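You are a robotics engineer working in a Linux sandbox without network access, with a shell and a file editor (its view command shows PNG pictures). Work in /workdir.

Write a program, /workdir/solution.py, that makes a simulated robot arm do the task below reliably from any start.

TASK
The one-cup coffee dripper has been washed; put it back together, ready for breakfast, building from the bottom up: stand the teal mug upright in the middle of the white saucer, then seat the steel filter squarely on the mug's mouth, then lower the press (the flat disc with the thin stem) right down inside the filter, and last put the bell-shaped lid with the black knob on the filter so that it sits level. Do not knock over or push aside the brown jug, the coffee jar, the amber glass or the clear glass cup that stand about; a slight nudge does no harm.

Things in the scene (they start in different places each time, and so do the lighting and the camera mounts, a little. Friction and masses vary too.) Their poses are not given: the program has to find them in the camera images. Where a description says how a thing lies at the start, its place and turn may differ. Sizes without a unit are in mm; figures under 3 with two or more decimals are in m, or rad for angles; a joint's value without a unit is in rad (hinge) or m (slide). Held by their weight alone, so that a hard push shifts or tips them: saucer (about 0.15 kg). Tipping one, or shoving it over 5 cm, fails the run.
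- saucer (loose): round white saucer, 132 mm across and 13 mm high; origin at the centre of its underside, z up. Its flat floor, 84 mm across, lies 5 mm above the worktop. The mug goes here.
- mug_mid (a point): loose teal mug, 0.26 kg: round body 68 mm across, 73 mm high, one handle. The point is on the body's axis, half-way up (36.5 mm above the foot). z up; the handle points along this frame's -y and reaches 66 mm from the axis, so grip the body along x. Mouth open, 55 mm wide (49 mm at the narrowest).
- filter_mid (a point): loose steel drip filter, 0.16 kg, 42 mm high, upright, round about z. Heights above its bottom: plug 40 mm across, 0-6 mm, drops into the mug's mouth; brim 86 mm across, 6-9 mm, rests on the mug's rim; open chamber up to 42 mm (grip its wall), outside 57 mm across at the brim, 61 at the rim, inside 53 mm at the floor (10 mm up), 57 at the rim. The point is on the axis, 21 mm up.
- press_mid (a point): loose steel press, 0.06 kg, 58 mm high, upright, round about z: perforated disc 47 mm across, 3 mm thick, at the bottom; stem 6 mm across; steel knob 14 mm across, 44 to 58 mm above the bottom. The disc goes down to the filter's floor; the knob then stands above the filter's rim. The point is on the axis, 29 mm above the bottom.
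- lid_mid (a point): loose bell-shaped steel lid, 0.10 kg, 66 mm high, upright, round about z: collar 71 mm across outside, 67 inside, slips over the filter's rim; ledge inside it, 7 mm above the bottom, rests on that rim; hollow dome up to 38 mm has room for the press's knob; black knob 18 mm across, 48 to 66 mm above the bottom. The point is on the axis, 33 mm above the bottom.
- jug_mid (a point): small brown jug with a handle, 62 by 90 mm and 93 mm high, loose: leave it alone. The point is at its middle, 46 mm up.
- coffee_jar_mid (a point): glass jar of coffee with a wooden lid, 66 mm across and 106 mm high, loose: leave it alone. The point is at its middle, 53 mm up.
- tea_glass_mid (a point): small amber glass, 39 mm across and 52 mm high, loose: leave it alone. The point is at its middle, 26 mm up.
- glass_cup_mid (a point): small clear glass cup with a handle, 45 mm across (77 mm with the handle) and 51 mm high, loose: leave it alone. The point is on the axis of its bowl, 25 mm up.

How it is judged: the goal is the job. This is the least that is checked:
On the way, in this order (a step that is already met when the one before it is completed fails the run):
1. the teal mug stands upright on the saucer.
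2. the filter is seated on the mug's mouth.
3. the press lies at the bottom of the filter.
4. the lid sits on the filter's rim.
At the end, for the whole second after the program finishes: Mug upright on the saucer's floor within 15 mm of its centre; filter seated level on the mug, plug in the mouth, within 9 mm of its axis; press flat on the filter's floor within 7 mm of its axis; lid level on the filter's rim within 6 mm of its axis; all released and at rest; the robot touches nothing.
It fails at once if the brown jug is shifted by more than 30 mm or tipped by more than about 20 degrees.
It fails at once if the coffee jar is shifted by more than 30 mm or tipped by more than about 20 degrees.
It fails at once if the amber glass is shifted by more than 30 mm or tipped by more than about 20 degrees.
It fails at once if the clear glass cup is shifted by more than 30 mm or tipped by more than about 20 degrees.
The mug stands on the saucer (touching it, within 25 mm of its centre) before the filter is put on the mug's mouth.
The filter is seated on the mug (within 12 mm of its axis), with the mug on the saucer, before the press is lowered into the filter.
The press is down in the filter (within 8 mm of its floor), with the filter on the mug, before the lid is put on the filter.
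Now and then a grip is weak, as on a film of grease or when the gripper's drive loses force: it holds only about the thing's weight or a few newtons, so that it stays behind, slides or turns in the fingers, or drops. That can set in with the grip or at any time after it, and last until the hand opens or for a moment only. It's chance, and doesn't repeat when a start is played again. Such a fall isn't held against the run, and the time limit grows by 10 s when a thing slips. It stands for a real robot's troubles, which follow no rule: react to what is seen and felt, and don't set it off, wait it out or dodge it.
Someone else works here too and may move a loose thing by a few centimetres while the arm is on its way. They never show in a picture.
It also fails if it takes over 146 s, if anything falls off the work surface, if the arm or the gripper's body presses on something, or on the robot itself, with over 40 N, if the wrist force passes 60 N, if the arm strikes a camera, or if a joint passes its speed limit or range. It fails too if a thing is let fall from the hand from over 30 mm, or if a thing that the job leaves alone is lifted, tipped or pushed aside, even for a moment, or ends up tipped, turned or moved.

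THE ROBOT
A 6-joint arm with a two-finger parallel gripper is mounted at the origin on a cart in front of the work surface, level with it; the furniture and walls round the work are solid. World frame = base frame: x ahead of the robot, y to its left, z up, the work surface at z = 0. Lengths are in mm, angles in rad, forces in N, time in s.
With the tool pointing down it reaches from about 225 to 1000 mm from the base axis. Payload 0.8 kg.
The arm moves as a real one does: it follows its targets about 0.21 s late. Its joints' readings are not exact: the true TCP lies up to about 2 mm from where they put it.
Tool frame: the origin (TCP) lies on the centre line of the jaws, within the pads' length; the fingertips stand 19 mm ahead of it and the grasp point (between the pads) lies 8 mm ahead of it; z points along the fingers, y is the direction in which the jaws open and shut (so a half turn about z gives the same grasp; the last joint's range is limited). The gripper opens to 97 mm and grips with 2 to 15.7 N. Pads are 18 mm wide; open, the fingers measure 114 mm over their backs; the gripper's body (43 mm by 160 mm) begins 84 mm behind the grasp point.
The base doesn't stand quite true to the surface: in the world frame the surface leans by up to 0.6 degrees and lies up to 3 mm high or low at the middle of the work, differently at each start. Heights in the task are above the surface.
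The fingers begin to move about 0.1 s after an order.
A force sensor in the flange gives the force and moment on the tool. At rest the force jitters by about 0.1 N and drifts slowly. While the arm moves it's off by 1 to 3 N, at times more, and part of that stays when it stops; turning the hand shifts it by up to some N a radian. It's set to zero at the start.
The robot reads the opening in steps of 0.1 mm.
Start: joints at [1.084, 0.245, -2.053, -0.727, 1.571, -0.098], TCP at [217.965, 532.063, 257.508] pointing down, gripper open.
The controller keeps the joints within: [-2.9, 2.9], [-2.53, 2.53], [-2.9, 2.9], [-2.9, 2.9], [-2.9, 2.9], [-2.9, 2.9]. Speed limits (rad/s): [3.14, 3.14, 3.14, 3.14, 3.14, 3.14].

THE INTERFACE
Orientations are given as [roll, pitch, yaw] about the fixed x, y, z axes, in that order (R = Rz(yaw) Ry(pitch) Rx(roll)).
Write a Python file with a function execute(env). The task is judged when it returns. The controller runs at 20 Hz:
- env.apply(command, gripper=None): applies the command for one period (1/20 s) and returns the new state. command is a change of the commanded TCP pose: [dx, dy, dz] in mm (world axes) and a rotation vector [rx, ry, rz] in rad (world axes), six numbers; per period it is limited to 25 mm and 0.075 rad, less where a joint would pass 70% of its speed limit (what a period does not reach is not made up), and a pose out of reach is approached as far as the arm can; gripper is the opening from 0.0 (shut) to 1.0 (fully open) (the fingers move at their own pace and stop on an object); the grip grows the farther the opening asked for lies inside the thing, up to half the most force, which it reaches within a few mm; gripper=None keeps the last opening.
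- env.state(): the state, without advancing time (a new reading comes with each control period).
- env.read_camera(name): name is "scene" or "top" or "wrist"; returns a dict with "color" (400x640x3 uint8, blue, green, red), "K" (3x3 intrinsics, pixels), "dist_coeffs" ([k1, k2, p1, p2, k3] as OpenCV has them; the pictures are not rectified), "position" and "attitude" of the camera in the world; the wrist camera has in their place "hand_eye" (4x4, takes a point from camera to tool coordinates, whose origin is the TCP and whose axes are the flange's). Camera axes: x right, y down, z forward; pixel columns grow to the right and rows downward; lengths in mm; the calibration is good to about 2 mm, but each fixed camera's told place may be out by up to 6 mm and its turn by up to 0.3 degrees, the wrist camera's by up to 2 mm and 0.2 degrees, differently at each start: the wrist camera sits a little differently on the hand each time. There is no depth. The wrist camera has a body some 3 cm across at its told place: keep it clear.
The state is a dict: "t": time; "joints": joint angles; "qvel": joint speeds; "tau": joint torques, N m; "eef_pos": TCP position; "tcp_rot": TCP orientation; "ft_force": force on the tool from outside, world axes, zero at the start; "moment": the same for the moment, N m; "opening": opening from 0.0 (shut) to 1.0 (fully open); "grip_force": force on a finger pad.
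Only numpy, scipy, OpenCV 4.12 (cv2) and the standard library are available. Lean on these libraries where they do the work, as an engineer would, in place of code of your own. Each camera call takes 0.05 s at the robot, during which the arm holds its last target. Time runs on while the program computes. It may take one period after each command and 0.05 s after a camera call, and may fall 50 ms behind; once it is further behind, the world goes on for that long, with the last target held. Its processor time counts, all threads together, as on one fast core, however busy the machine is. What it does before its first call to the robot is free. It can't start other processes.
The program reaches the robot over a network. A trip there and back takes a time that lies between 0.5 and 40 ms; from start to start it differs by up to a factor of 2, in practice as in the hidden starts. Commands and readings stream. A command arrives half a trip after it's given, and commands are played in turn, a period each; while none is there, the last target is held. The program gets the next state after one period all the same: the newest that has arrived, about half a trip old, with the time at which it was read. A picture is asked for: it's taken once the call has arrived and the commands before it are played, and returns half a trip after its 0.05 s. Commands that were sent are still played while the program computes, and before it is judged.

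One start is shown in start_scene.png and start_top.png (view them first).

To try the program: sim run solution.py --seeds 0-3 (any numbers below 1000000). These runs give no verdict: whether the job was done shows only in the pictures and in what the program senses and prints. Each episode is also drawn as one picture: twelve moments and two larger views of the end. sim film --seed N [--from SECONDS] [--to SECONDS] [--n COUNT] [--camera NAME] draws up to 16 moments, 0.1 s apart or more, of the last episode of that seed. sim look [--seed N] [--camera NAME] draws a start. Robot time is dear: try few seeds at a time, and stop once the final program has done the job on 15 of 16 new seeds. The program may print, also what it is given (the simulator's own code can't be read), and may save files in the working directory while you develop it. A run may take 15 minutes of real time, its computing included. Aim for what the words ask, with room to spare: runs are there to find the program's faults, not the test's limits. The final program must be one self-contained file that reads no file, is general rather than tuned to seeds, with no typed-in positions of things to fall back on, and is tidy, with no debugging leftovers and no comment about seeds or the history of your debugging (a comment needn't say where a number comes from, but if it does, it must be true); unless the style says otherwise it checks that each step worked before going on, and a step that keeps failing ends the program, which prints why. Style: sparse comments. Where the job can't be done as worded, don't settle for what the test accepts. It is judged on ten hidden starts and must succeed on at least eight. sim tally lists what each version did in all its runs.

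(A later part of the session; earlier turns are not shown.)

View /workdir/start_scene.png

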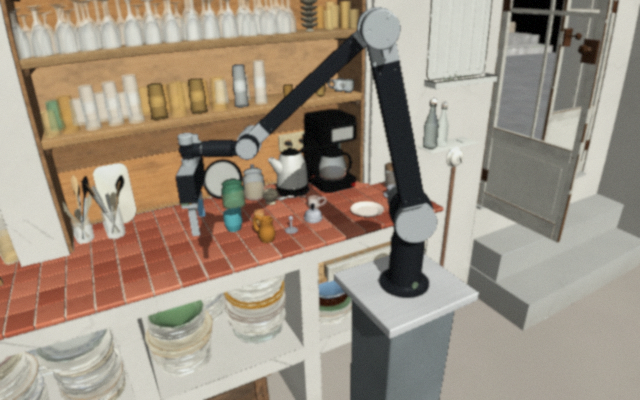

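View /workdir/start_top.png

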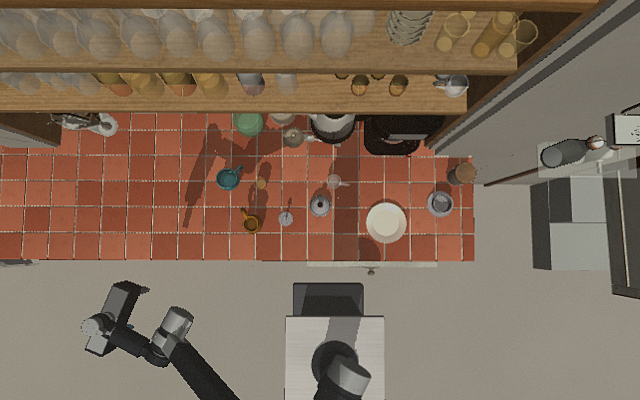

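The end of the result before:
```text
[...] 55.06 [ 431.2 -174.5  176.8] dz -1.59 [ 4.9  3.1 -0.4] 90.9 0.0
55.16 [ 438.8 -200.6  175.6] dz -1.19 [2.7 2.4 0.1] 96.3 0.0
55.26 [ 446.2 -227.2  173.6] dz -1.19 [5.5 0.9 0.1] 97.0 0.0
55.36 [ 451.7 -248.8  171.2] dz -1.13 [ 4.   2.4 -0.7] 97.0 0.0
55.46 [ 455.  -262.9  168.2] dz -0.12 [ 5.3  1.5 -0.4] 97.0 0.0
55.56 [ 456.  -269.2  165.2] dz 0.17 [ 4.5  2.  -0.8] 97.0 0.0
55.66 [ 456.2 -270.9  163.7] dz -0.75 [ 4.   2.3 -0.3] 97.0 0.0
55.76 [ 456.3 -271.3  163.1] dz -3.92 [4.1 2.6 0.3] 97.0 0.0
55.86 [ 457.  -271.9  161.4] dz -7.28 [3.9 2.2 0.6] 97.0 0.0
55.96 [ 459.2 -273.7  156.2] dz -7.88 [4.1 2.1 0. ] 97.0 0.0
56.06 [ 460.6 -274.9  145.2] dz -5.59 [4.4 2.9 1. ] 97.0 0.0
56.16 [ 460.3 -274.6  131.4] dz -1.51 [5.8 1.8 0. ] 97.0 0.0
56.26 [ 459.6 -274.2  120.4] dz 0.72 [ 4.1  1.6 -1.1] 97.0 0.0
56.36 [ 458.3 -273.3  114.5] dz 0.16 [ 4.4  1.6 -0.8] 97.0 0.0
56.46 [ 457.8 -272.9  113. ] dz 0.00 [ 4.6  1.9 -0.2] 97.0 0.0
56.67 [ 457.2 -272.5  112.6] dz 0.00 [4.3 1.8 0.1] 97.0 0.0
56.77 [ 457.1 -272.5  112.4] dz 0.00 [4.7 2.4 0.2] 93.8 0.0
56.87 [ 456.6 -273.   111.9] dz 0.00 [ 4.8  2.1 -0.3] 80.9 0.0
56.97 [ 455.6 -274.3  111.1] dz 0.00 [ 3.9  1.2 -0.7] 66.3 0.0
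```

```bash
cd /workdir; python3 - <<'E'
s=open('solution.py').read()
def rep(a,b,n=1):
    global s
    assert s.count(a)==n,(s.count(a),a); s=s.replace(a,b)
rep("on the way down to it\n","on the way down to it\n    let_go: float    # and on letting go; at the press too narrow to wedge in the filter\n")
rep("opening=97, tcp=42","opening=97, let_go=92, tcp=42")
rep("opening=88, tcp=36","opening=88, let_go=85, tcp=36")
rep("opening=40, tcp=57","opening=34, let_go=26, tcp=60")
rep("opening=44, tcp=62","opening=44, let_go=42, tcp=63")
rep("arm.set_jaws(min(step.opening, step.width + 24))","arm.set_jaws(step.let_go)")
rep("self.jaws = min(opening, FULL_OPENING)","self.jaws = opening")
rep("seat[2] + step.tcp + 2, 30","seat[2] + step.tcp, 30")
open('solution.py','w').write(s)
from show import *
for n in list(range(5,8))+[9,10,13,14,15,16,17,18,19,22,24]:
    L=load(n);S=L['states'];i=[k for k in range(1,len(S)) if S[k-1][2]==0 and S[k][2]>0 and abs(S[k][0]['opening']*97-13.7)<1][-1]
    t=S[i][0]['t'];F=[F for F in L['fits'] if F[1]=='filter' and L['shots'][F[0]][2]['t']<t][-1]
    print(n,round(min(s[0]['eef_pos'][2] for s in S[i:i+12])-19-F[3][2]-42,1),round(max(s[0]['grip_force'] for s in S[i+5:i+14]),1),end=' | ')
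E
awk 'length>120{print FNR}' solution.py; md5sum solution.py; sim run solution.py --seeds 203,300-302 | grep -v drawn
```

```text
5 2.5 0.0 | 6 1.2 0.0 | 7 4.3 0.0 | 9 0.4 0.5 | 10 2.4 0.0 | 13 2.0 0.0 | 14 2.3 0.0 | 15 1.8 0.0 | 16 2.4 0.0 | 17 3.3 0.0 | 18 2.4 0.0 | 19 3.2 0.0 | 22 2.9 1.0 | 24 2.0 3.7 | 03d466fb41809d44b2bc61a592328363  solution.py
seed 203: ran (73.16 s, 2.29 s of it while the program computed)
  peaks (forces smoothed over 0.04 s; joint_speed as a share of its limit): {'wrist_N': 10.28, 'joint_speed': 0.42}; upsets: ['mug was moved 23 mm at 1.9 s']
  printed:
    20 s: the mug is in place (seen 2.6 mm off the axis)
    37 s: the filter is in place (seen 0.6 mm off the axis)
    55 s: the press is in place (felt)
    72 s: the lid is in place (seen 0.5 mm off the axis)
seed 300: ran (84.67 s, 2.97 s of it while the program computed)
  peaks (forces smoothed over 0.04 s; joint_speed as a share of its limit): {'wrist_N': 10.44, 'joint_speed': 0.46}; upsets: ['mug was moved 15 mm at 3.0 s']
  printed:
    20 s: the mug is in place (seen 1.7 mm off the axis)
    26 s: trouble with the filter: the grip is giving way
    44 s: the filter is in place (seen 1.4 mm off the axis)
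    64 s: the press is in place (felt)
    83 s: the lid is in place (seen 1.1 mm off the axis)
seed 301: ran (101.29 s, 3.36 s of it while the program computed)
  peaks (forces smoothed over 0.04 s; joint_speed as a share of its limit): {'wrist_N': 8.71, 'joint_speed': 0.42}; upsets: ['mug was moved 23 mm at 2.7 s']
  printed:
    20 s: the mug is in place (seen 1.9 mm off the axis)
    37 s: the filter is in place (seen 1.3 mm off the axis)
    57 s: the press is in place (felt)
    64 s: trouble with the lid: the fingers did not come down around it
    77 s: trouble with the lid: the fingers did not come down around it
    84 s: trouble with the lid: the fingers did not come down around it
    91 s: trouble with the lid: it has slid or turned in the fingers
    100 s: trouble with the lid: the fingers did not come down around it
    Giving up on the lid after 5 tries: the fingers did not come down around it
seed 302: ran (79.04 s, 2.64 s of it while the program computed)
  peaks (forces smoothed over 0.04 s; joint_speed as a share of its limit): {'wrist_N': 6.37, 'joint_speed': 0.41}; upsets: ['mug was moved 35 mm at 2.9 s']
  printed:
    24 s: the mug is in place (seen 1.0 mm off the axis)
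    43 s: the filter is in place (seen 0.9 mm off the axis)
    61 s: the press is in place (felt)
    78 s: the lid is in place (seen 0.9 mm off the axis)
4 run
```

```bash
cd /workdir; sim film --seed 301 --from 59 --to 100 --n 12 --camera wrist; cp $(ls -t pics/part* | head -1) m2.png; cat > probe.py <<'E'
def execute(env):
    j=Job(env);st=STEPS[3]
    for k in range(2):
        try:
            j.pick(st,j.locate(st));j.set_aside(st);j.blind.append(j.arm.pose[3])
        except Trouble as t: print(t);j.recover(st,t)
E
python3 mkdev.py probe.py; sim run dev.py --seeds 301; python3 show.py 25; sed -i 's/range(22)/[25]/' t6.py; python3 t6.py
```

View /workdir/m.png

View /workdir/m2.png

```text
picture: /workdir/pics/part_2_301.png
seed 301: ran (4.8 s, 0.42 s of it while the program computed)
  peaks (forces smoothed over 0.04 s; joint_speed as a share of its limit): {'wrist_N': 0.65, 'joint_speed': 0.2}
  printed:
      3.3 #0 lid r20 [604.8 156.8  -5.8] d [ 6.4  7.7 -5.8] sup 0.47 tilt 0.00 open 97.0 yaw 0.8
      3.3 #1 lid r60 [604.8 156.8  -5.6] d [ 6.3  7.8 -9.6] sup 0.46 tilt 0.00 open 97.0 yaw 0.8
    Traceback (most recent call last):
      File "/workdir/dev.py", line 939, in execute
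        try: _ex(_Env(env))
             ~~~^^^^^^^^^^^
      File "/workdir/dev.py", line 904, in execute
        j.pick(st,j.locate(st));j.set_aside(st);j.blind.append(j.arm.pose[3])
        ~~~~~~^^^^^^^^^^^^^^^^^
      File "/workdir/dev.py", line 691, in pick
        grip = fit.position + fit.axis * (step.tcp - 8) + (0, 0, 8)
               ^^^^^^^^^^^^
    AttributeError: 'NoneType' object has no attribute 'position'
    
    log 25 key 4168036
seed 301 drawn, picture: /workdir/pics/film_75_301.png
1 run
25 0.60/0.61 0.60/0.61
```

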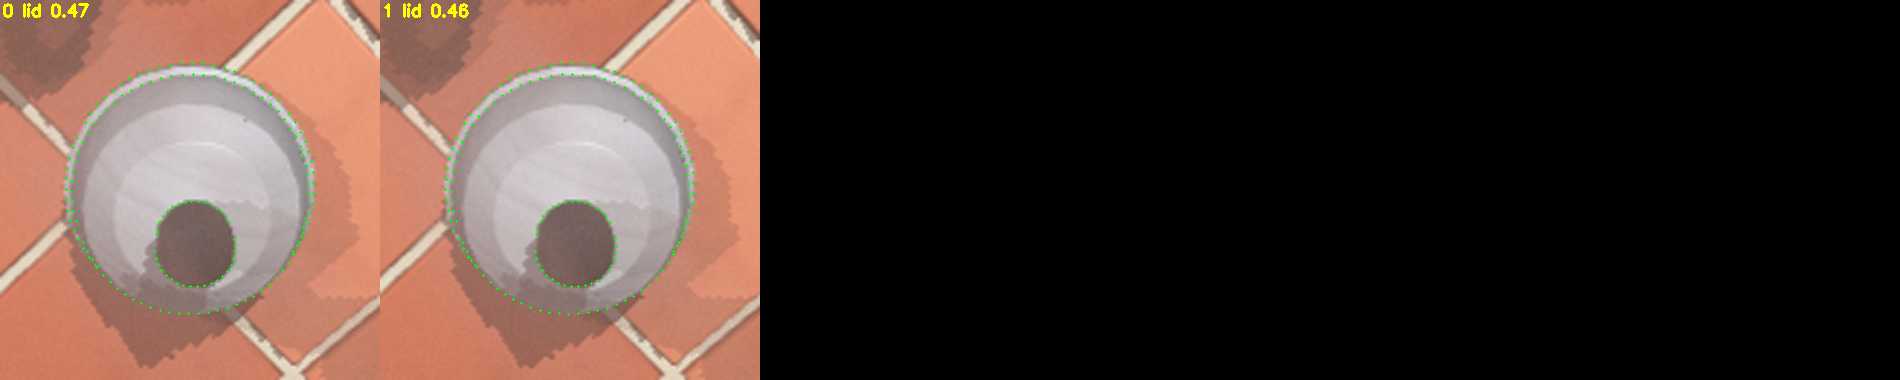

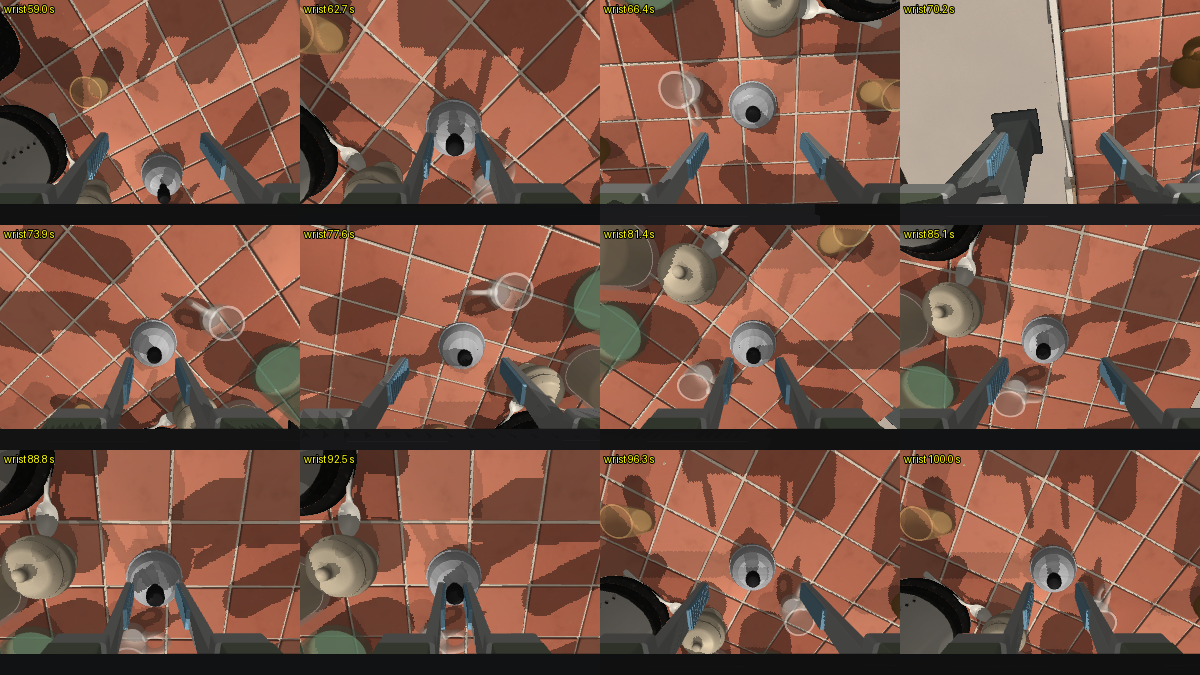

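```bash
cd /workdir; python3 - <<'E'
from show import *
L=load(25);ims=[r['color'] for k,r,s in L['shots']][:2]
for n in (20,25):
    o=pickle.load(open(glob.glob('d/top_%02d*'%n)[0],'rb'));ims.append(o['top']['color'])
ims.append(load(9)['shots'][3][1]['color']);ims.append(load(1)['shots'][3][1]['color'])
sheet(ims,3)
print([int(np.median(pickle.load(open(f,'rb'))['wrist']['color'][388:,250:400])) for f in sorted(glob.glob('d/top_*'))], np.median(ims[1][388:,250:400],(0,1)))
E
```

View /workdir/m.png

```text
[18, 22, 17, 18, 19, 13, 13, 10, 16, 22, 16, 31, 14, 21, 22, 20, 24, 17, 15, 17, 22, 15, 13, 36, 14, 23, 15, 15, 13, 15] [44. 43. 48.]
```

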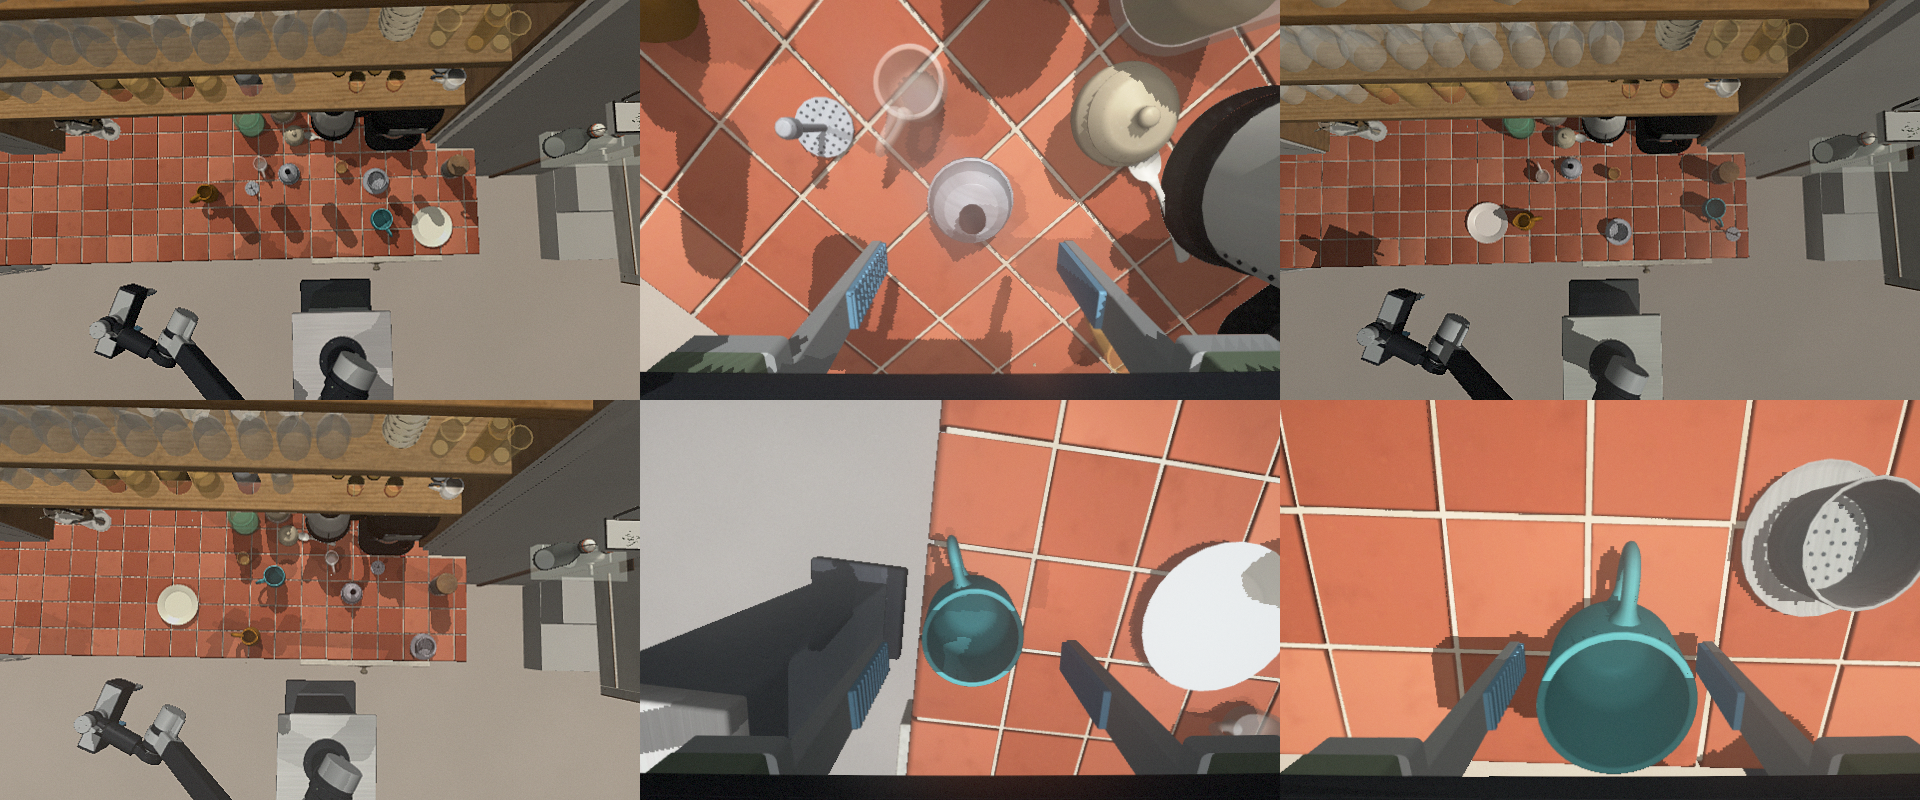

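```bash
cd /workdir; cp solution.py dev/prev.py; python3 - <<'E'
s=open('solution.py').read()
def rep(a,b,n=1):
    global s
    assert s.count(a)==n,(s.count(a),a); s=s.replace(a,b)
a=s.index('    if kind.black:\n');b=s.index('    return Fit(start + change')
s=s[:a]+'''    knob = seen & (np.linalg.norm(((points - position) @ attitude)[:, :2], axis=1) < 12)
    if kind.black_knob and knob.any():
        # Only a step across its edge is asked for: glints and a smeared lens both lighten the knob.
        outward = normals * np.sign(((uv - uv[knob].mean(0)) * normals).sum(1, keepdims=True))
        inside, outside = sample(view.image, np.stack([uv - 3 * outward, uv + 3 * outward]))[:, knob].mean(-1)
        if np.percentile(inside / (outside + 1), 35) > 0.92:
            support /= 2
'''+s[b:]
rep("black=57","black_knob=True")
rep("    black: float = 0    # height of a black spot on the axis, if there is one\n","    black_knob: bool = False\n")
a=s.index('    view.hide(mug + 1.04');b=s.index('    score = ndimage.gaussian_filter1d(teal')
s=s[:a]+'''    edge = outline(KINDS["mug"], view.eye - mug)[0]
    view.hide(mug + 1.04 * edge)
    seen, redness = view.shows(uv), tint_of(sample(view.image, uv))[..., 0]
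    body = np.median(tint_of(sample(view.image, view.project(mug + edge * (0.9, 0.9, 1))[None]))[..., 0])
    teal = seen * np.clip(1.3 - 2.5 * (redness - body) / max(np.median(redness) - body, 0.05), 0, 1)
'''+s[b:]
# the mug is assigned after the steel parts
a=s.index('    "mug": Kind(');b=s.index('    "jug": Kind(');mug=s[a:b];s=s[:a]+s[b:]
rep('    "amber glass": Kind',mug+'    "amber glass": Kind')
rep('KINDS = {\n','# In the order in which they claim their places in the top picture.\nKINDS = {\n')
open('solution.py','w').write(s)
E
cat > t7.py <<'E'
from show import *
import importlib.util as iu
sp=iu.spec_from_file_location('prev','dev/prev.py');prev=iu.module_from_spec(sp);sys.modules['prev']=prev;sp.loader.exec_module(prev)
def haze(im,a,s=25): im=im.astype('f4');return ((1-a)*im+a*(cv2.GaussianBlur(im,None,s)*.75+45)+np.random.randn(*im.shape)*1.5*a).astype('f4')
T=[pickle.load(open(f,'rb'))['top'] for f in sorted(glob.glob('d/top_*'))]+[load(n)['shots'][0][1] for n in (20,23,25)]
for name,M in (('prev',prev),('new',sys.modules['solution'])):
  for a in (0,.3,.45):
    bad=[]
    for i,c in enumerate(T):
        P=prev.Plan(View(c,rotation(c['attitude']),c['position']));w={}
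        for n in prev.KINDS:w[n]=P.find(n,w)[0]
        P=M.Plan(View({**c,'color':haze(c['color'],a)},rotation(c['attitude']),c['position']));u={}
        for n in M.KINDS:u[n]=P.find(n,u)[0]
        bad+=[f'{i}{n[:3]}' for n in w if distance(w[n],u[n])>14]
    print(name,a,len(bad),bad[:30])
R={}
for n in [5,6,7,9,10,11,13,14,15,16,17,18,19,21,22,24,25]:
    L=load(n)
    for i,F in enumerate(L['fits']):
        false=(n==11 and F[1]=='lid' and i>26)
        if (F[5]<.7 and n<21 or F[7]==60) and not false: continue
        k=STACKED_FILTER if (F[1],F[7])==('filter',16) else KINDS[F[1]]
        for a in (0,.45):
            v=view(L,F);v.image=haze(v.image,a if n!=25 else 0)
            if F[1]=='mug' and F[7]==20: v.clear=wrist_view(*L['shots'][F[0]][1:]).clear
            f=fit_outline(v,k,F[2],F[7],*F[8],**F[9]);key=(F[1]+('F' if false else ''),F[7],a)
            R.setdefault(key,[]).append((f.support,distance(f.position,F[3]),abs(f.position[2]-F[3][2]),f.tilt))
            if F[1]=='mug' and F[7]==20:
                h=handle_direction(v,f.position)
                if a==0:
                    u=view(L,F);u.clear=wrist_view(*L['shots'][F[0]][1:]).clear;h0=prev.handle_direction(u,f.position)
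                if h is None or h0 is None or abs(np.angle(np.exp(1j*(h-h0))))>.15: print('handle',n,i,a,h,h0)
for k in sorted(R): r=np.array(R[k]);print(k,len(r),'sup min %.2f max %.2f'%(r[:,0].min(),r[:,0].max()),'dxy %.1f dz %.1f tilt %.2f'%tuple(r[:,1:].max(0)))
E
python3 t7.py
```

```text
prev 0 0 []
prev 0.3 5 ['6amb', '11jug', '22amb', '26jug', '30jug']
prev 0.45 19 ['2amb', '3amb', '6amb', '9amb', '11jug', '12jug', '12amb', '13amb', '15amb', '19amb', '20jar', '22jug', '22amb', '23amb', '24amb', '26jug', '27amb', '29amb', '30jug']
new 0 0 []
new 0.3 6 ['6amb', '11jug', '22jug', '22amb', '26jug', '30jug']
new 0.45 28 ['3amb', '6mug', '6lid', '6amb', '9amb', '11jug', '12jug', '12amb', '13amb', '15amb', '17mug', '17lid', '18amb', '20jar', '22jug', '22amb', '23amb', '24amb', '25mug', '25lid', '26jug', '27amb', '29amb', '30mug', '30jug', '30jar', '30lid', '30amb']
handle 9 0 0.45 -2.775073510670984 1.9373154697137052
handle 9 1 0 3.089232776029963 1.8849555921538759
handle 9 1 0.45 3.0368728984701328 1.8849555921538759
('filter', 6, 0) 35 sup min 0.81 max 0.97 dxy 0.0 dz 0.0 tilt 0.07
('filter', 6, 0.45) 35 sup min 0.78 max 0.96 dxy 0.5 dz 1.1 tilt 0.07
('filter', 10, 0) 17 sup min 0.74 max 0.96 dxy 0.0 dz 0.0 tilt 0.00
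('filter', 10, 0.45) 17 sup min 0.72 max 0.93 dxy 0.1 dz 0.1 tilt 0.00
('filter', 14, 0) 15 sup min 0.81 max 0.94 dxy 0.0 dz 0.0 tilt 0.05
('filter', 14, 0.45) 15 sup min 0.67 max 0.87 dxy 0.2 dz 0.6 tilt 0.06
('filter', 16, 0) 29 sup min 0.82 max 0.97 dxy 0.2 dz 0.3 tilt 0.00
('filter', 16, 0.45) 29 sup min 0.58 max 0.92 dxy 0.4 dz 2.6 tilt 0.00
('filter', 20, 0) 17 sup min 0.81 max 0.97 dxy 0.0 dz 0.0 tilt 0.00
('filter', 20, 0.45) 17 sup min 0.76 max 0.93 dxy 0.1 dz 0.2 tilt 0.00
('lid', 6, 0) 34 sup min 0.79 max 0.96 dxy 0.0 dz 0.0 tilt 0.03
('lid', 6, 0.45) 34 sup min 0.76 max 0.96 dxy 0.3 dz 0.8 tilt 0.02
('lid', 10, 0) 18 sup min 0.85 max 0.96 dxy 0.0 dz 0.0 tilt 0.00
('lid', 10, 0.45) 18 sup min 0.75 max 0.96 dxy 0.0 dz 0.2 tilt 0.00
('lid', 14, 0) 15 sup min 0.76 max 0.90 dxy 0.0 dz 0.0 tilt 0.02
('lid', 14, 0.45) 15 sup min 0.72 max 0.88 dxy 0.5 dz 0.8 tilt 0.02
('lid', 20, 0) 22 sup min 0.87 max 0.97 dxy 0.0 dz 0.0 tilt 0.00
('lid', 20, 0.45) 22 sup min 0.75 max 0.97 dxy 0.1 dz 0.3 tilt 0.00
('lidF', 10, 0) 4 sup min 0.44 max 0.72 dxy 0.0 dz 0.0 tilt 0.00
('lidF', 10, 0.45) 4 sup min 0.33 max 0.53 dxy 7.4 dz 6.4 tilt 0.00
('lidF', 20, 0) 8 sup min 0.15 max 0.39 dxy 0.0 dz 0.0 tilt 0.00
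('lidF', 20, 0.45) 8 sup min 0.16 max 0.37 dxy 12.4 dz 10.2 tilt 0.00
('lidF', 60, 0) 10 sup min 0.36 max 0.78 dxy 92.8 dz 20.7 tilt 0.07
('lidF', 60, 0.45) 10 sup min 0.26 max 0.71 dxy 20.0 dz 23.7 tilt 0.10
('mug', 6, 0) 31 sup min 0.76 max 1.00 dxy 0.0 dz 0.0 tilt 0.00
('mug', 6, 0.45) 31 sup min 0.77 max 0.99 dxy 1.5 dz 4.1 tilt 0.00
('mug', 10, 0) 16 sup min 0.90 max 0.96 dxy 0.0 dz 0.0 tilt 0.00
('mug', 10, 0.45) 16 sup min 0.87 max 0.96 dxy 0.5 dz 1.3 tilt 0.00
('mug', 14, 0) 15 sup min 0.95 max 1.00 dxy 0.0 dz 0.0 tilt 0.00
('mug', 14, 0.45) 15 sup min 0.94 max 0.98 dxy 0.2 dz 1.0 tilt 0.00
('mug', 16, 0) 17 sup min 0.94 max 1.00 dxy 0.0 dz 0.0 tilt 0.00
('mug', 16, 0.45) 17 sup min 0.94 max 1.00 dxy 0.0 dz 0.0 tilt 0.00
('mug', 20, 0) 26 sup min 0.58 max 0.99 dxy 0.0 dz 0.0 tilt 0.00
('mug', 20, 0.45) 26 sup min 0.52 max 0.99 dxy 0.2 dz 1.0 tilt 0.00
('press', 6, 0) 31 sup min 0.90 max 0.99 dxy 0.0 dz 0.0 tilt 0.07
('press', 6, 0.45) 31 sup min 0.89 max 0.98 dxy 0.7 dz 2.0 tilt 0.02
('press', 10, 0) 17 sup min 0.91 max 0.99 dxy 0.0 dz 0.0 tilt 0.00
('press', 10, 0.45) 17 sup min 0.88 max 0.98 dxy 0.2 dz 0.4 tilt 0.00
('press', 20, 0) 18 sup min 0.90 max 0.99 dxy 0.0 dz 0.0 tilt 0.00
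('press', 20, 0.45) 18 sup min 0.86 max 0.98 dxy 0.1 dz 0.4 tilt 0.00
('saucer', 16, 0) 15 sup min 0.88 max 1.00 dxy 0.0 dz 0.0 tilt 0.00
('saucer', 16, 0.45) 15 sup min 0.89 max 0.99 dxy 0.0 dz 0.1 tilt 0.00
```

```bash
cd /workdir; python3 - <<'E'
s=open('solution.py').read()
def rep(a,b,n=1):
    global s
    assert s.count(a)==n,(s.count(a),a); s=s.replace(a,b)
a=s.index('    knob = seen & ');b=s.index('    return Fit(start + change');s=s[:a]+s[b:]
rep("black_knob=True","least=0.58");rep("    black_knob: bool = False\n","")
a=s.index('    "mug": Kind(');b=s.index('    "amber glass": Kind');mug=s[a:b];s=s[:a]+s[b:]
rep('    "jug": Kind(',mug+'    "jug": Kind(')
rep("1.3 - 2.5 *","1.4 - 3.5 *")
rep('''    score = ndimage.gaussian_filter1d(teal.mean(1), 2, mode="wrap")
    return bearings[score.argmax()] if score.max() > 0.1 else None''','''    narrow, wide = (ndimage.gaussian_filter1d(teal.mean(1), sigma, mode="wrap") for sigma in (2, 10))
    score = narrow - wide
    return bearings[score.argmax()] if score.max() > 0.07 else None''')
open('solution.py','w').write(s)
E
sed -i 's/^for name,M in .*/for name,M in ():/; s/^for n in \[5,/for n in [0,1,2,3,4,8,12,5,/; s/^        false=(n==11/        if F[1] not in ("mug","lid") or n<5 and (F[1],F[7])!=("mug",20): continue\n        false=(n==11/; s/\*F\[8\],\*\*F\[9\]);key/*(F[8] if n>4 else [8]),**(F[9] if n>4 else {}));key/' t7.py; python3 t7.py; awk 'length>120{print FNR}' solution.py;  md5sum solution.py; sim run solution.py --seeds 301,400-402 | grep -v drawn
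```

```text
handle 4 0 0 None None
handle 4 0 0.45 None None
handle 9 1 0.45 3.089232776029963 1.8849555921538759
('lid', 6, 0) 34 sup min 0.79 max 0.96 dxy 0.0 dz 0.0 tilt 0.03
('lid', 6, 0.45) 34 sup min 0.76 max 0.95 dxy 0.4 dz 0.9 tilt 0.02
('lid', 10, 0) 18 sup min 0.85 max 0.96 dxy 0.0 dz 0.0 tilt 0.00
('lid', 10, 0.45) 18 sup min 0.75 max 0.96 dxy 0.1 dz 0.3 tilt 0.00
('lid', 14, 0) 15 sup min 0.76 max 0.90 dxy 0.0 dz 0.0 tilt 0.02
('lid', 14, 0.45) 15 sup min 0.72 max 0.88 dxy 0.5 dz 0.7 tilt 0.02
('lid', 20, 0) 22 sup min 0.87 max 0.97 dxy 0.0 dz 0.0 tilt 0.00
('lid', 20, 0.45) 22 sup min 0.75 max 0.97 dxy 0.1 dz 0.3 tilt 0.00
('lidF', 10, 0) 4 sup min 0.44 max 0.72 dxy 0.0 dz 0.0 tilt 0.00
('lidF', 10, 0.45) 4 sup min 0.40 max 0.66 dxy 0.3 dz 1.9 tilt 0.00
('lidF', 20, 0) 8 sup min 0.30 max 0.79 dxy 0.0 dz 0.0 tilt 0.00
('lidF', 20, 0.45) 8 sup min 0.32 max 0.75 dxy 11.9 dz 10.2 tilt 0.00
('lidF', 60, 0) 10 sup min 0.47 max 0.83 dxy 0.0 dz 0.0 tilt 0.07
('lidF', 60, 0.45) 10 sup min 0.39 max 0.78 dxy 3.5 dz 2.4 tilt 0.08
('mug', 6, 0) 35 sup min 0.76 max 1.00 dxy 0.0 dz 0.0 tilt 0.00
('mug', 6, 0.45) 35 sup min 0.76 max 0.99 dxy 1.9 dz 4.1 tilt 0.00
('mug', 10, 0) 18 sup min 0.90 max 0.96 dxy 0.0 dz 0.0 tilt 0.00
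('mug', 10, 0.45) 18 sup min 0.88 max 0.96 dxy 0.5 dz 1.9 tilt 0.00
('mug', 14, 0) 17 sup min 0.95 max 1.00 dxy 0.0 dz 0.0 tilt 0.00
('mug', 14, 0.45) 17 sup min 0.94 max 0.99 dxy 0.2 dz 1.0 tilt 0.00
('mug', 16, 0) 19 sup min 0.94 max 1.00 dxy 0.0 dz 0.0 tilt 0.00
('mug', 16, 0.45) 19 sup min 0.94 max 1.00 dxy 0.1 dz 0.0 tilt 0.00
('mug', 20, 0) 38 sup min 0.58 max 1.00 dxy 2.7 dz 5.3 tilt 0.00
('mug', 20, 0.45) 38 sup min 0.52 max 0.99 dxy 2.7 dz 5.4 tilt 0.00
59c8837202f1334af19aefaaa6945523  solution.py
seed 301: ran (87.77 s, 3.24 s of it while the program computed)
  peaks (forces smoothed over 0.04 s; joint_speed as a share of its limit): {'wrist_N': 9.0, 'joint_speed': 0.4}; upsets: ['mug was moved 23 mm at 2.8 s']
  printed:
    21 s: the mug is in place (seen 2.3 mm off the axis)
    37 s: the filter is in place (seen 1.4 mm off the axis)
    45 s: trouble with the press: the grip is giving way
    67 s: the press is in place (felt)
    86 s: the lid is in place (seen 0.8 mm off the axis)
seed 400: ran (73.87 s, 3.0 s of it while the program computed)
  peaks (forces smoothed over 0.04 s; joint_speed as a share of its limit): {'wrist_N': 11.29, 'joint_speed': 0.24}
  printed:
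    20 s: the mug is in place (seen 1.0 mm off the axis)
    36 s: the filter is in place (seen 0.7 mm off the axis)
    53 s: the press is in place (felt)
    72 s: the lid is in place (seen 0.8 mm off the axis)
seed 401: ran (90.56 s, 3.18 s of it while the program computed)
  peaks (forces smoothed over 0.04 s; joint_speed as a share of its limit): {'wrist_N': 9.73, 'joint_speed': 0.41}; upsets: ['mug was moved 19 mm at 2.4 s']
  printed:
    9 s: trouble with the mug: the grip is giving way
    32 s: the mug is in place (seen 2.0 mm off the axis)
    53 s: the filter is in place (seen 0.9 mm off the axis)
    71 s: the press is in place (felt)
    89 s: the lid is in place (seen 0.9 mm off the axis)
seed 402: ran (90.79 s, 3.62 s of it while the program computed)
  peaks (forces smoothed over 0.04 s; joint_speed as a share of its limit): {'wrist_N': 8.9, 'joint_speed': 0.41}; upsets: ['mug was moved 20 mm at 2.4 s']
  printed:
    20 s: the mug is in place (seen 2.4 mm off the axis)
    27 s: trouble with the filter: the grip is giving way
    47 s: the filter is in place (seen 1.1 mm off the axis)
    63 s: the press is in place (felt)
    70 s: trouble with the lid: it has slid or turned in the fingers
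    89 s: the lid is in place (seen 0.7 mm off the axis)
4 run
```

```bash
cd /workdir; sim film --seed 402 --from 67.5 --to 71 --n 6 --camera wrist; cp $(ls -t pics/part* | head -1) m2.png; sim run solution.py --seeds 403-406 | grep -v drawn
```

View /workdir/m2.png

```text
picture: /workdir/pics/part_3_402.png
seed 403: ran (83.99 s, 2.33 s of it while the program computed)
  peaks (forces smoothed over 0.04 s; joint_speed as a share of its limit): {'wrist_N': 9.99, 'joint_speed': 0.45}; upsets: ['mug was moved 28 mm at 2.7 s']
  printed:
    21 s: the mug is in place (seen 3.4 mm off the axis)
    37 s: the filter is in place (seen 0.9 mm off the axis)
    55 s: the press is in place (felt)
    62 s: trouble with the lid: the grip is giving way
    83 s: the lid is in place (seen 0.8 mm off the axis)
seed 404: ran (76.36 s, 2.2 s of it while the program computed)
  peaks (forces smoothed over 0.04 s; joint_speed as a share of its limit): {'wrist_N': 8.67, 'joint_speed': 0.41}; upsets: ['mug was moved 27 mm at 1.9 s']
  printed:
    22 s: the mug is in place (seen 2.0 mm off the axis)
    39 s: the filter is in place (seen 1.0 mm off the axis)
    57 s: the press is in place (felt)
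    75 s: the lid is in place (seen 0.9 mm off the axis)
seed 405: ran (87.93 s, 2.42 s of it while the program computed)
  peaks (forces smoothed over 0.04 s; joint_speed as a share of its limit): {'wrist_N': 11.66, 'joint_speed': 0.45}
  printed:
    22 s: the mug is in place (seen 1.5 mm off the axis)
    30 s: trouble with the filter: the grip is giving way
    51 s: the filter is in place (seen 1.8 mm off the axis)
    67 s: the press is in place (felt)
    87 s: the lid is in place (seen 1.6 mm off the axis)
seed 406: ran (73.8 s, 2.35 s of it while the program computed)
  peaks (forces smoothed over 0.04 s; joint_speed as a share of its limit): {'wrist_N': 7.37, 'joint_speed': 0.41}
  printed:
    22 s: the mug is in place (seen 2.7 mm off the axis)
    40 s: the filter is in place (seen 0.6 mm off the axis)
    55 s: the press is in place (felt)
    72 s: the lid is in place (seen 1.0 mm off the axis)
4 run
```

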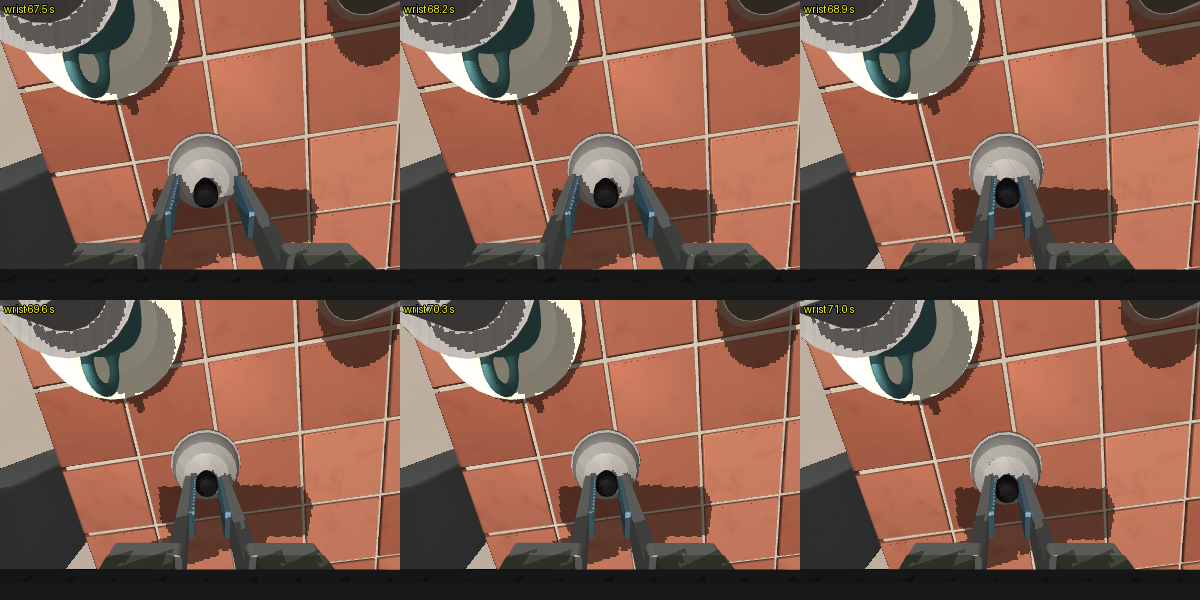

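```bash
cd /workdir; sim run solution.py --seeds 407-410 | grep -v drawn
```

```text
seed 407: ran (81.18 s, 2.81 s of it while the program computed)
  peaks (forces smoothed over 0.04 s; joint_speed as a share of its limit): {'wrist_N': 9.49, 'joint_speed': 0.42}
  printed:
    19 s: the mug is in place (seen 2.1 mm off the axis)
    25 s: trouble with the filter: the grip is giving way
    45 s: the filter is in place (seen 1.5 mm off the axis)
    61 s: the press is in place (felt)
    80 s: the lid is in place (seen 1.1 mm off the axis)
seed 408: ran (80.35 s, 2.43 s of it while the program computed)
  peaks (forces smoothed over 0.04 s; joint_speed as a share of its limit): {'wrist_N': 6.41, 'joint_speed': 0.25}; upsets: ['mug was moved 26 mm at 2.5 s']
  printed:
    22 s: the mug is in place (seen 1.0 mm off the axis)
    39 s: the filter is in place (seen 1.3 mm off the axis)
    59 s: the press is in place (felt)
    79 s: the lid is in place (seen 1.5 mm off the axis)
seed 409: ran (72.74 s, 2.31 s of it while the program computed)
  peaks (forces smoothed over 0.04 s; joint_speed as a share of its limit): {'wrist_N': 8.18, 'joint_speed': 0.41}
  printed:
    21 s: the mug is in place (seen 1.6 mm off the axis)
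    35 s: the filter is in place (seen 1.1 mm off the axis)
    54 s: the press is in place (felt)
    71 s: the lid is in place (seen 0.7 mm off the axis)
seed 410: ran (76.46 s, 2.36 s of it while the program computed)
  peaks (forces smoothed over 0.04 s; joint_speed as a share of its limit): {'wrist_N': 6.99, 'joint_speed': 0.39}
  printed:
    18 s: the mug is in place (seen 3.0 mm off the axis)
    38 s: the filter is in place (seen 1.3 mm off the axis)
    58 s: the press is in place (felt)
    75 s: the lid is in place (seen 0.9 mm off the axis)
4 run
```

```bash
cd /workdir; sim run solution.py --seeds 411-415 | grep -v drawn; md5sum solution.py; sim tally; python3 -c "
import cv2,numpy as np,glob
ims=[]
for s in range(400,416):
    im=cv2.imread(glob.glob(f'pics/film_*_{s}.png')[0])[675:]
    t=np.hstack([im[120:320,210:410],im[130:330,700:1100]]);cv2.putText(t,str(s),(2,18),0,.6,(0,255,255),2);ims.append(t)
cv2.imwrite('m.png',np.vstack([np.hstack(ims[i:i+3]) if i<15 else np.hstack([ims[15],ims[15]*0,ims[15]*0]) for i in range(0,16,3)]))"
```

View /workdir/m.png

```text
seed 411: ran (76.88 s, 2.83 s of it while the program computed)
  peaks (forces smoothed over 0.04 s; joint_speed as a share of its limit): {'wrist_N': 7.7, 'joint_speed': 0.35}; upsets: ['mug was moved 29 mm at 2.6 s']
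  printed:
    20 s: the mug is in place (seen 2.3 mm off the axis)
    39 s: the filter is in place (seen 0.5 mm off the axis)
    59 s: the press is in place (felt)
    76 s: the lid is in place (seen 1.2 mm off the axis)
seed 412: ran (80.44 s, 2.82 s of it while the program computed)
  peaks (forces smoothed over 0.04 s; joint_speed as a share of its limit): {'wrist_N': 6.1, 'joint_speed': 0.42}
  printed:
    23 s: the mug is in place (seen 1.0 mm off the axis)
    42 s: the filter is in place (seen 0.7 mm off the axis)
    61 s: the press is in place (felt)
    79 s: the lid is in place (seen 0.9 mm off the axis)
seed 413: ran (85.6 s, 2.62 s of it while the program computed)
  peaks (forces smoothed over 0.04 s; joint_speed as a share of its limit): {'wrist_N': 6.22, 'joint_speed': 0.43}; upsets: ['mug was moved 29 mm at 4.0 s']
  printed:
    22 s: the mug is in place (seen 1.8 mm off the axis)
    41 s: the filter is in place (seen 1.2 mm off the axis)
    59 s: trouble with the press: it could not be confirmed on its seat
    64 s: the press is in place (felt)
    84 s: the lid is in place (seen 0.8 mm off the axis)
seed 414: ran (79.67 s, 2.8 s of it while the program computed)
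  peaks (forces smoothed over 0.04 s; joint_speed as a share of its limit): {'wrist_N': 7.73, 'joint_speed': 0.42}
  printed:
    20 s: the mug is in place (seen 1.3 mm off the axis)
    26 s: trouble with the filter: the grip is giving way
    44 s: the filter is in place (seen 1.0 mm off the axis)
    62 s: the press is in place (felt)
    78 s: the lid is in place (seen 0.9 mm off the axis)
seed 415: ran (84.0 s, 2.04 s of it while the program computed)
  peaks (forces smoothed over 0.04 s; joint_speed as a share of its limit): {'wrist_N': 5.81, 'joint_speed': 0.29}
  printed:
    21 s: the mug is in place (seen 2.3 mm off the axis)
    41 s: the filter is in place (seen 1.4 mm off the axis)
    63 s: the press is in place (felt)
    83 s: the lid is in place (seen 0.4 mm off the axis)
5 run
59c8837202f1334af19aefaaa6945523  solution.py
versions 1-6: 41 runs
version 7, dev.py: 4 runs, on seeds 8-11; peak wrist force 50 N, highest fall 57 mm, largest shift of a thing to be left alone 0 mm
version 8, dev.py: 4 runs, on seeds 10-13; peak wrist force 16 N, highest fall 109 mm, largest shift of a thing to be left alone 0 mm
version 9, dev.py: 4 runs, on seeds 20-21,23,25; peak wrist force 10 N, highest fall 0 mm, largest shift of a thing to be left alone 0 mm
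version 10, solution.py: 4 runs, on seeds 100-103; peak wrist force 9 N, highest fall 0 mm, largest shift of a thing to be left alone 0 mm
version 11, dev.py: 1 runs, on seeds 102; peak wrist force 1 N, highest fall 0 mm, largest shift of a thing to be left alone 0 mm
version 12, dev.py: 1 runs, on seeds 102; peak wrist force 0 N, highest fall 0 mm, largest shift of a thing to be left alone 0 mm
version 13, solution.py: 8 runs, on seeds 102,200-206; peak wrist force 24 N, highest fall 2 mm, largest shift of a thing to be left alone 0 mm
version 14, dev.py: 2 runs, on seeds 102,203; peak wrist force 11 N, highest fall 0 mm, largest shift of a thing to be left alone 0 mm
version 15, dev.py: 1 runs, on seeds 203; peak wrist force 1 N, highest fall 0 mm, largest shift of a thing to be left alone 0 mm
version 16, solution.py: 4 runs, on seeds 203,300-302; peak wrist force 10 N, highest fall 0 mm, largest shift of a thing to be left alone 0 mm
version 17, dev.py: 1 runs, on seeds 301; peak wrist force 1 N, highest fall 0 mm, largest shift of a thing to be left alone 0 mm
version 18, solution.py as it stands: 17 runs, on seeds 301,400-415; peak wrist force 12 N, highest fall 0 mm, largest shift of a thing to be left alone 0 mm
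```

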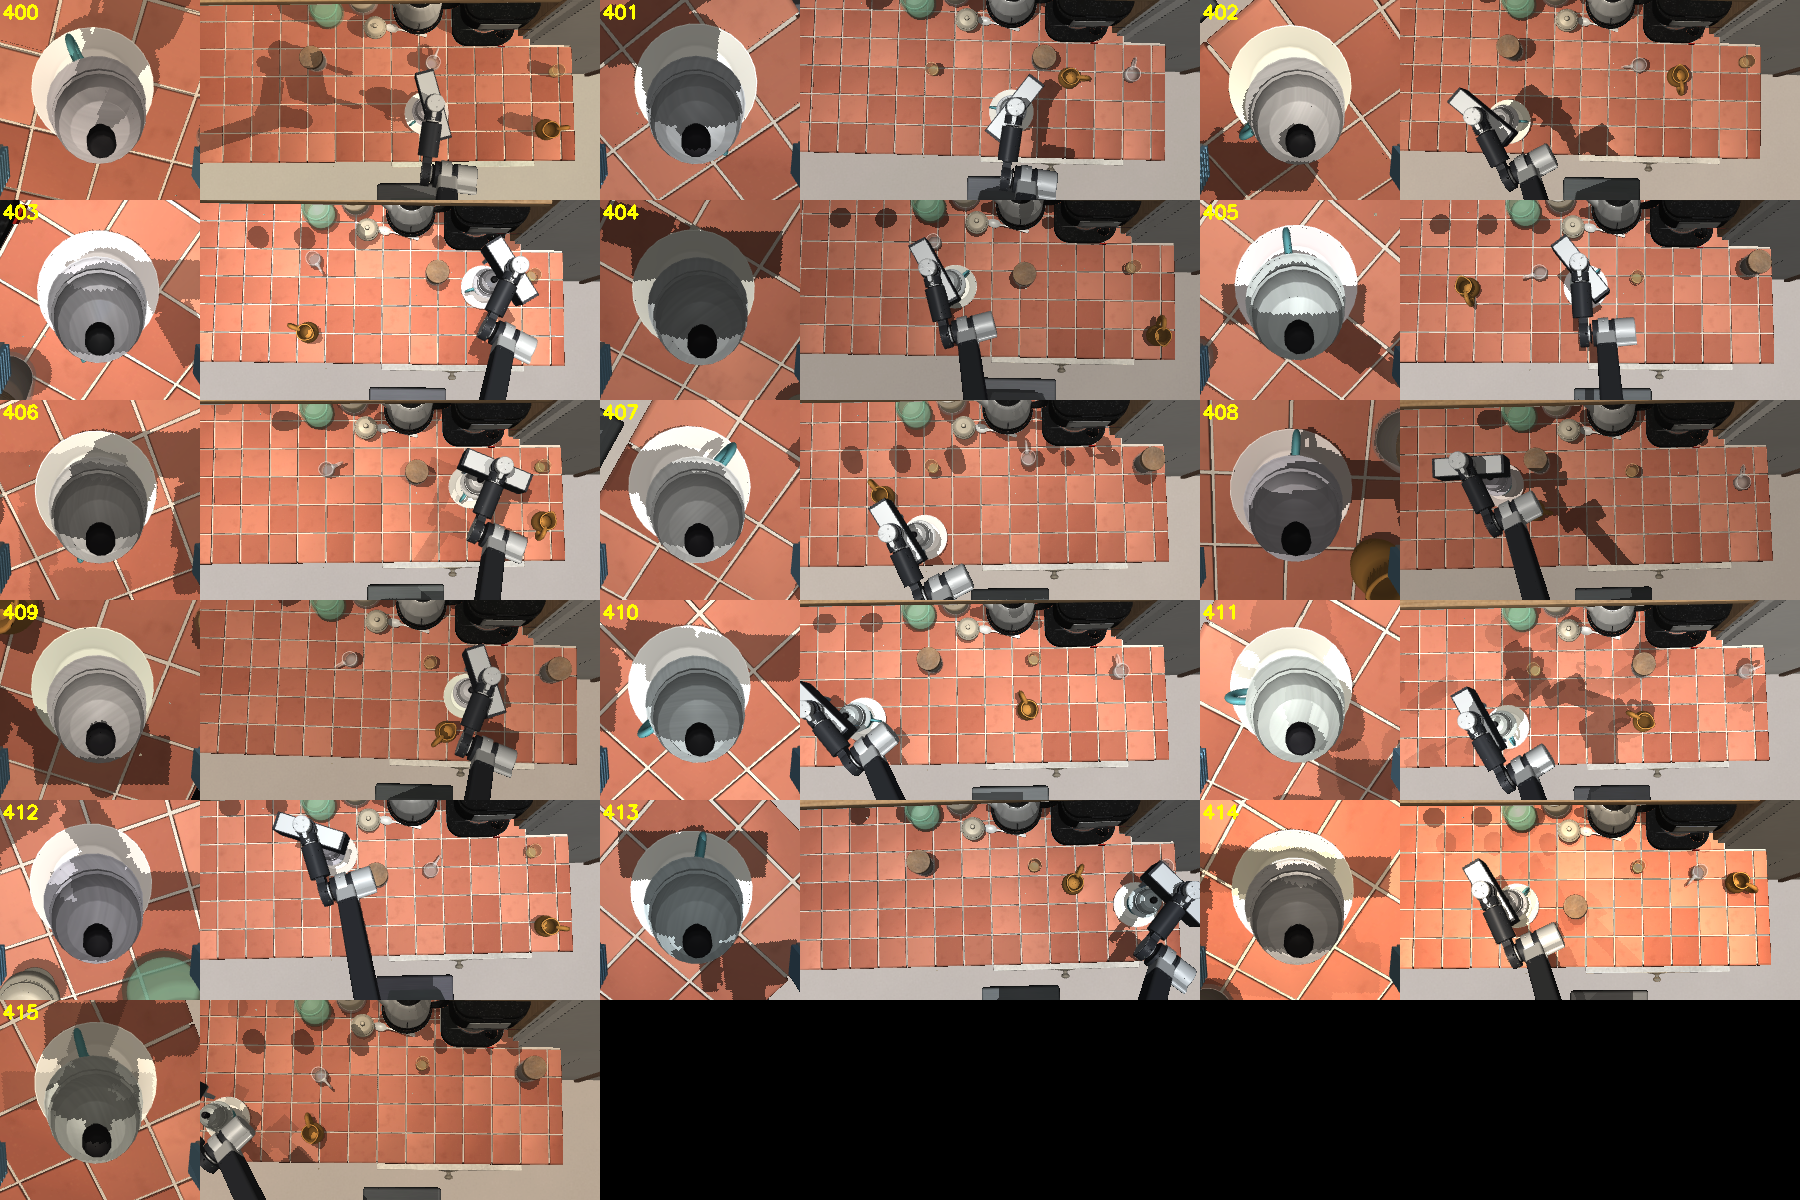

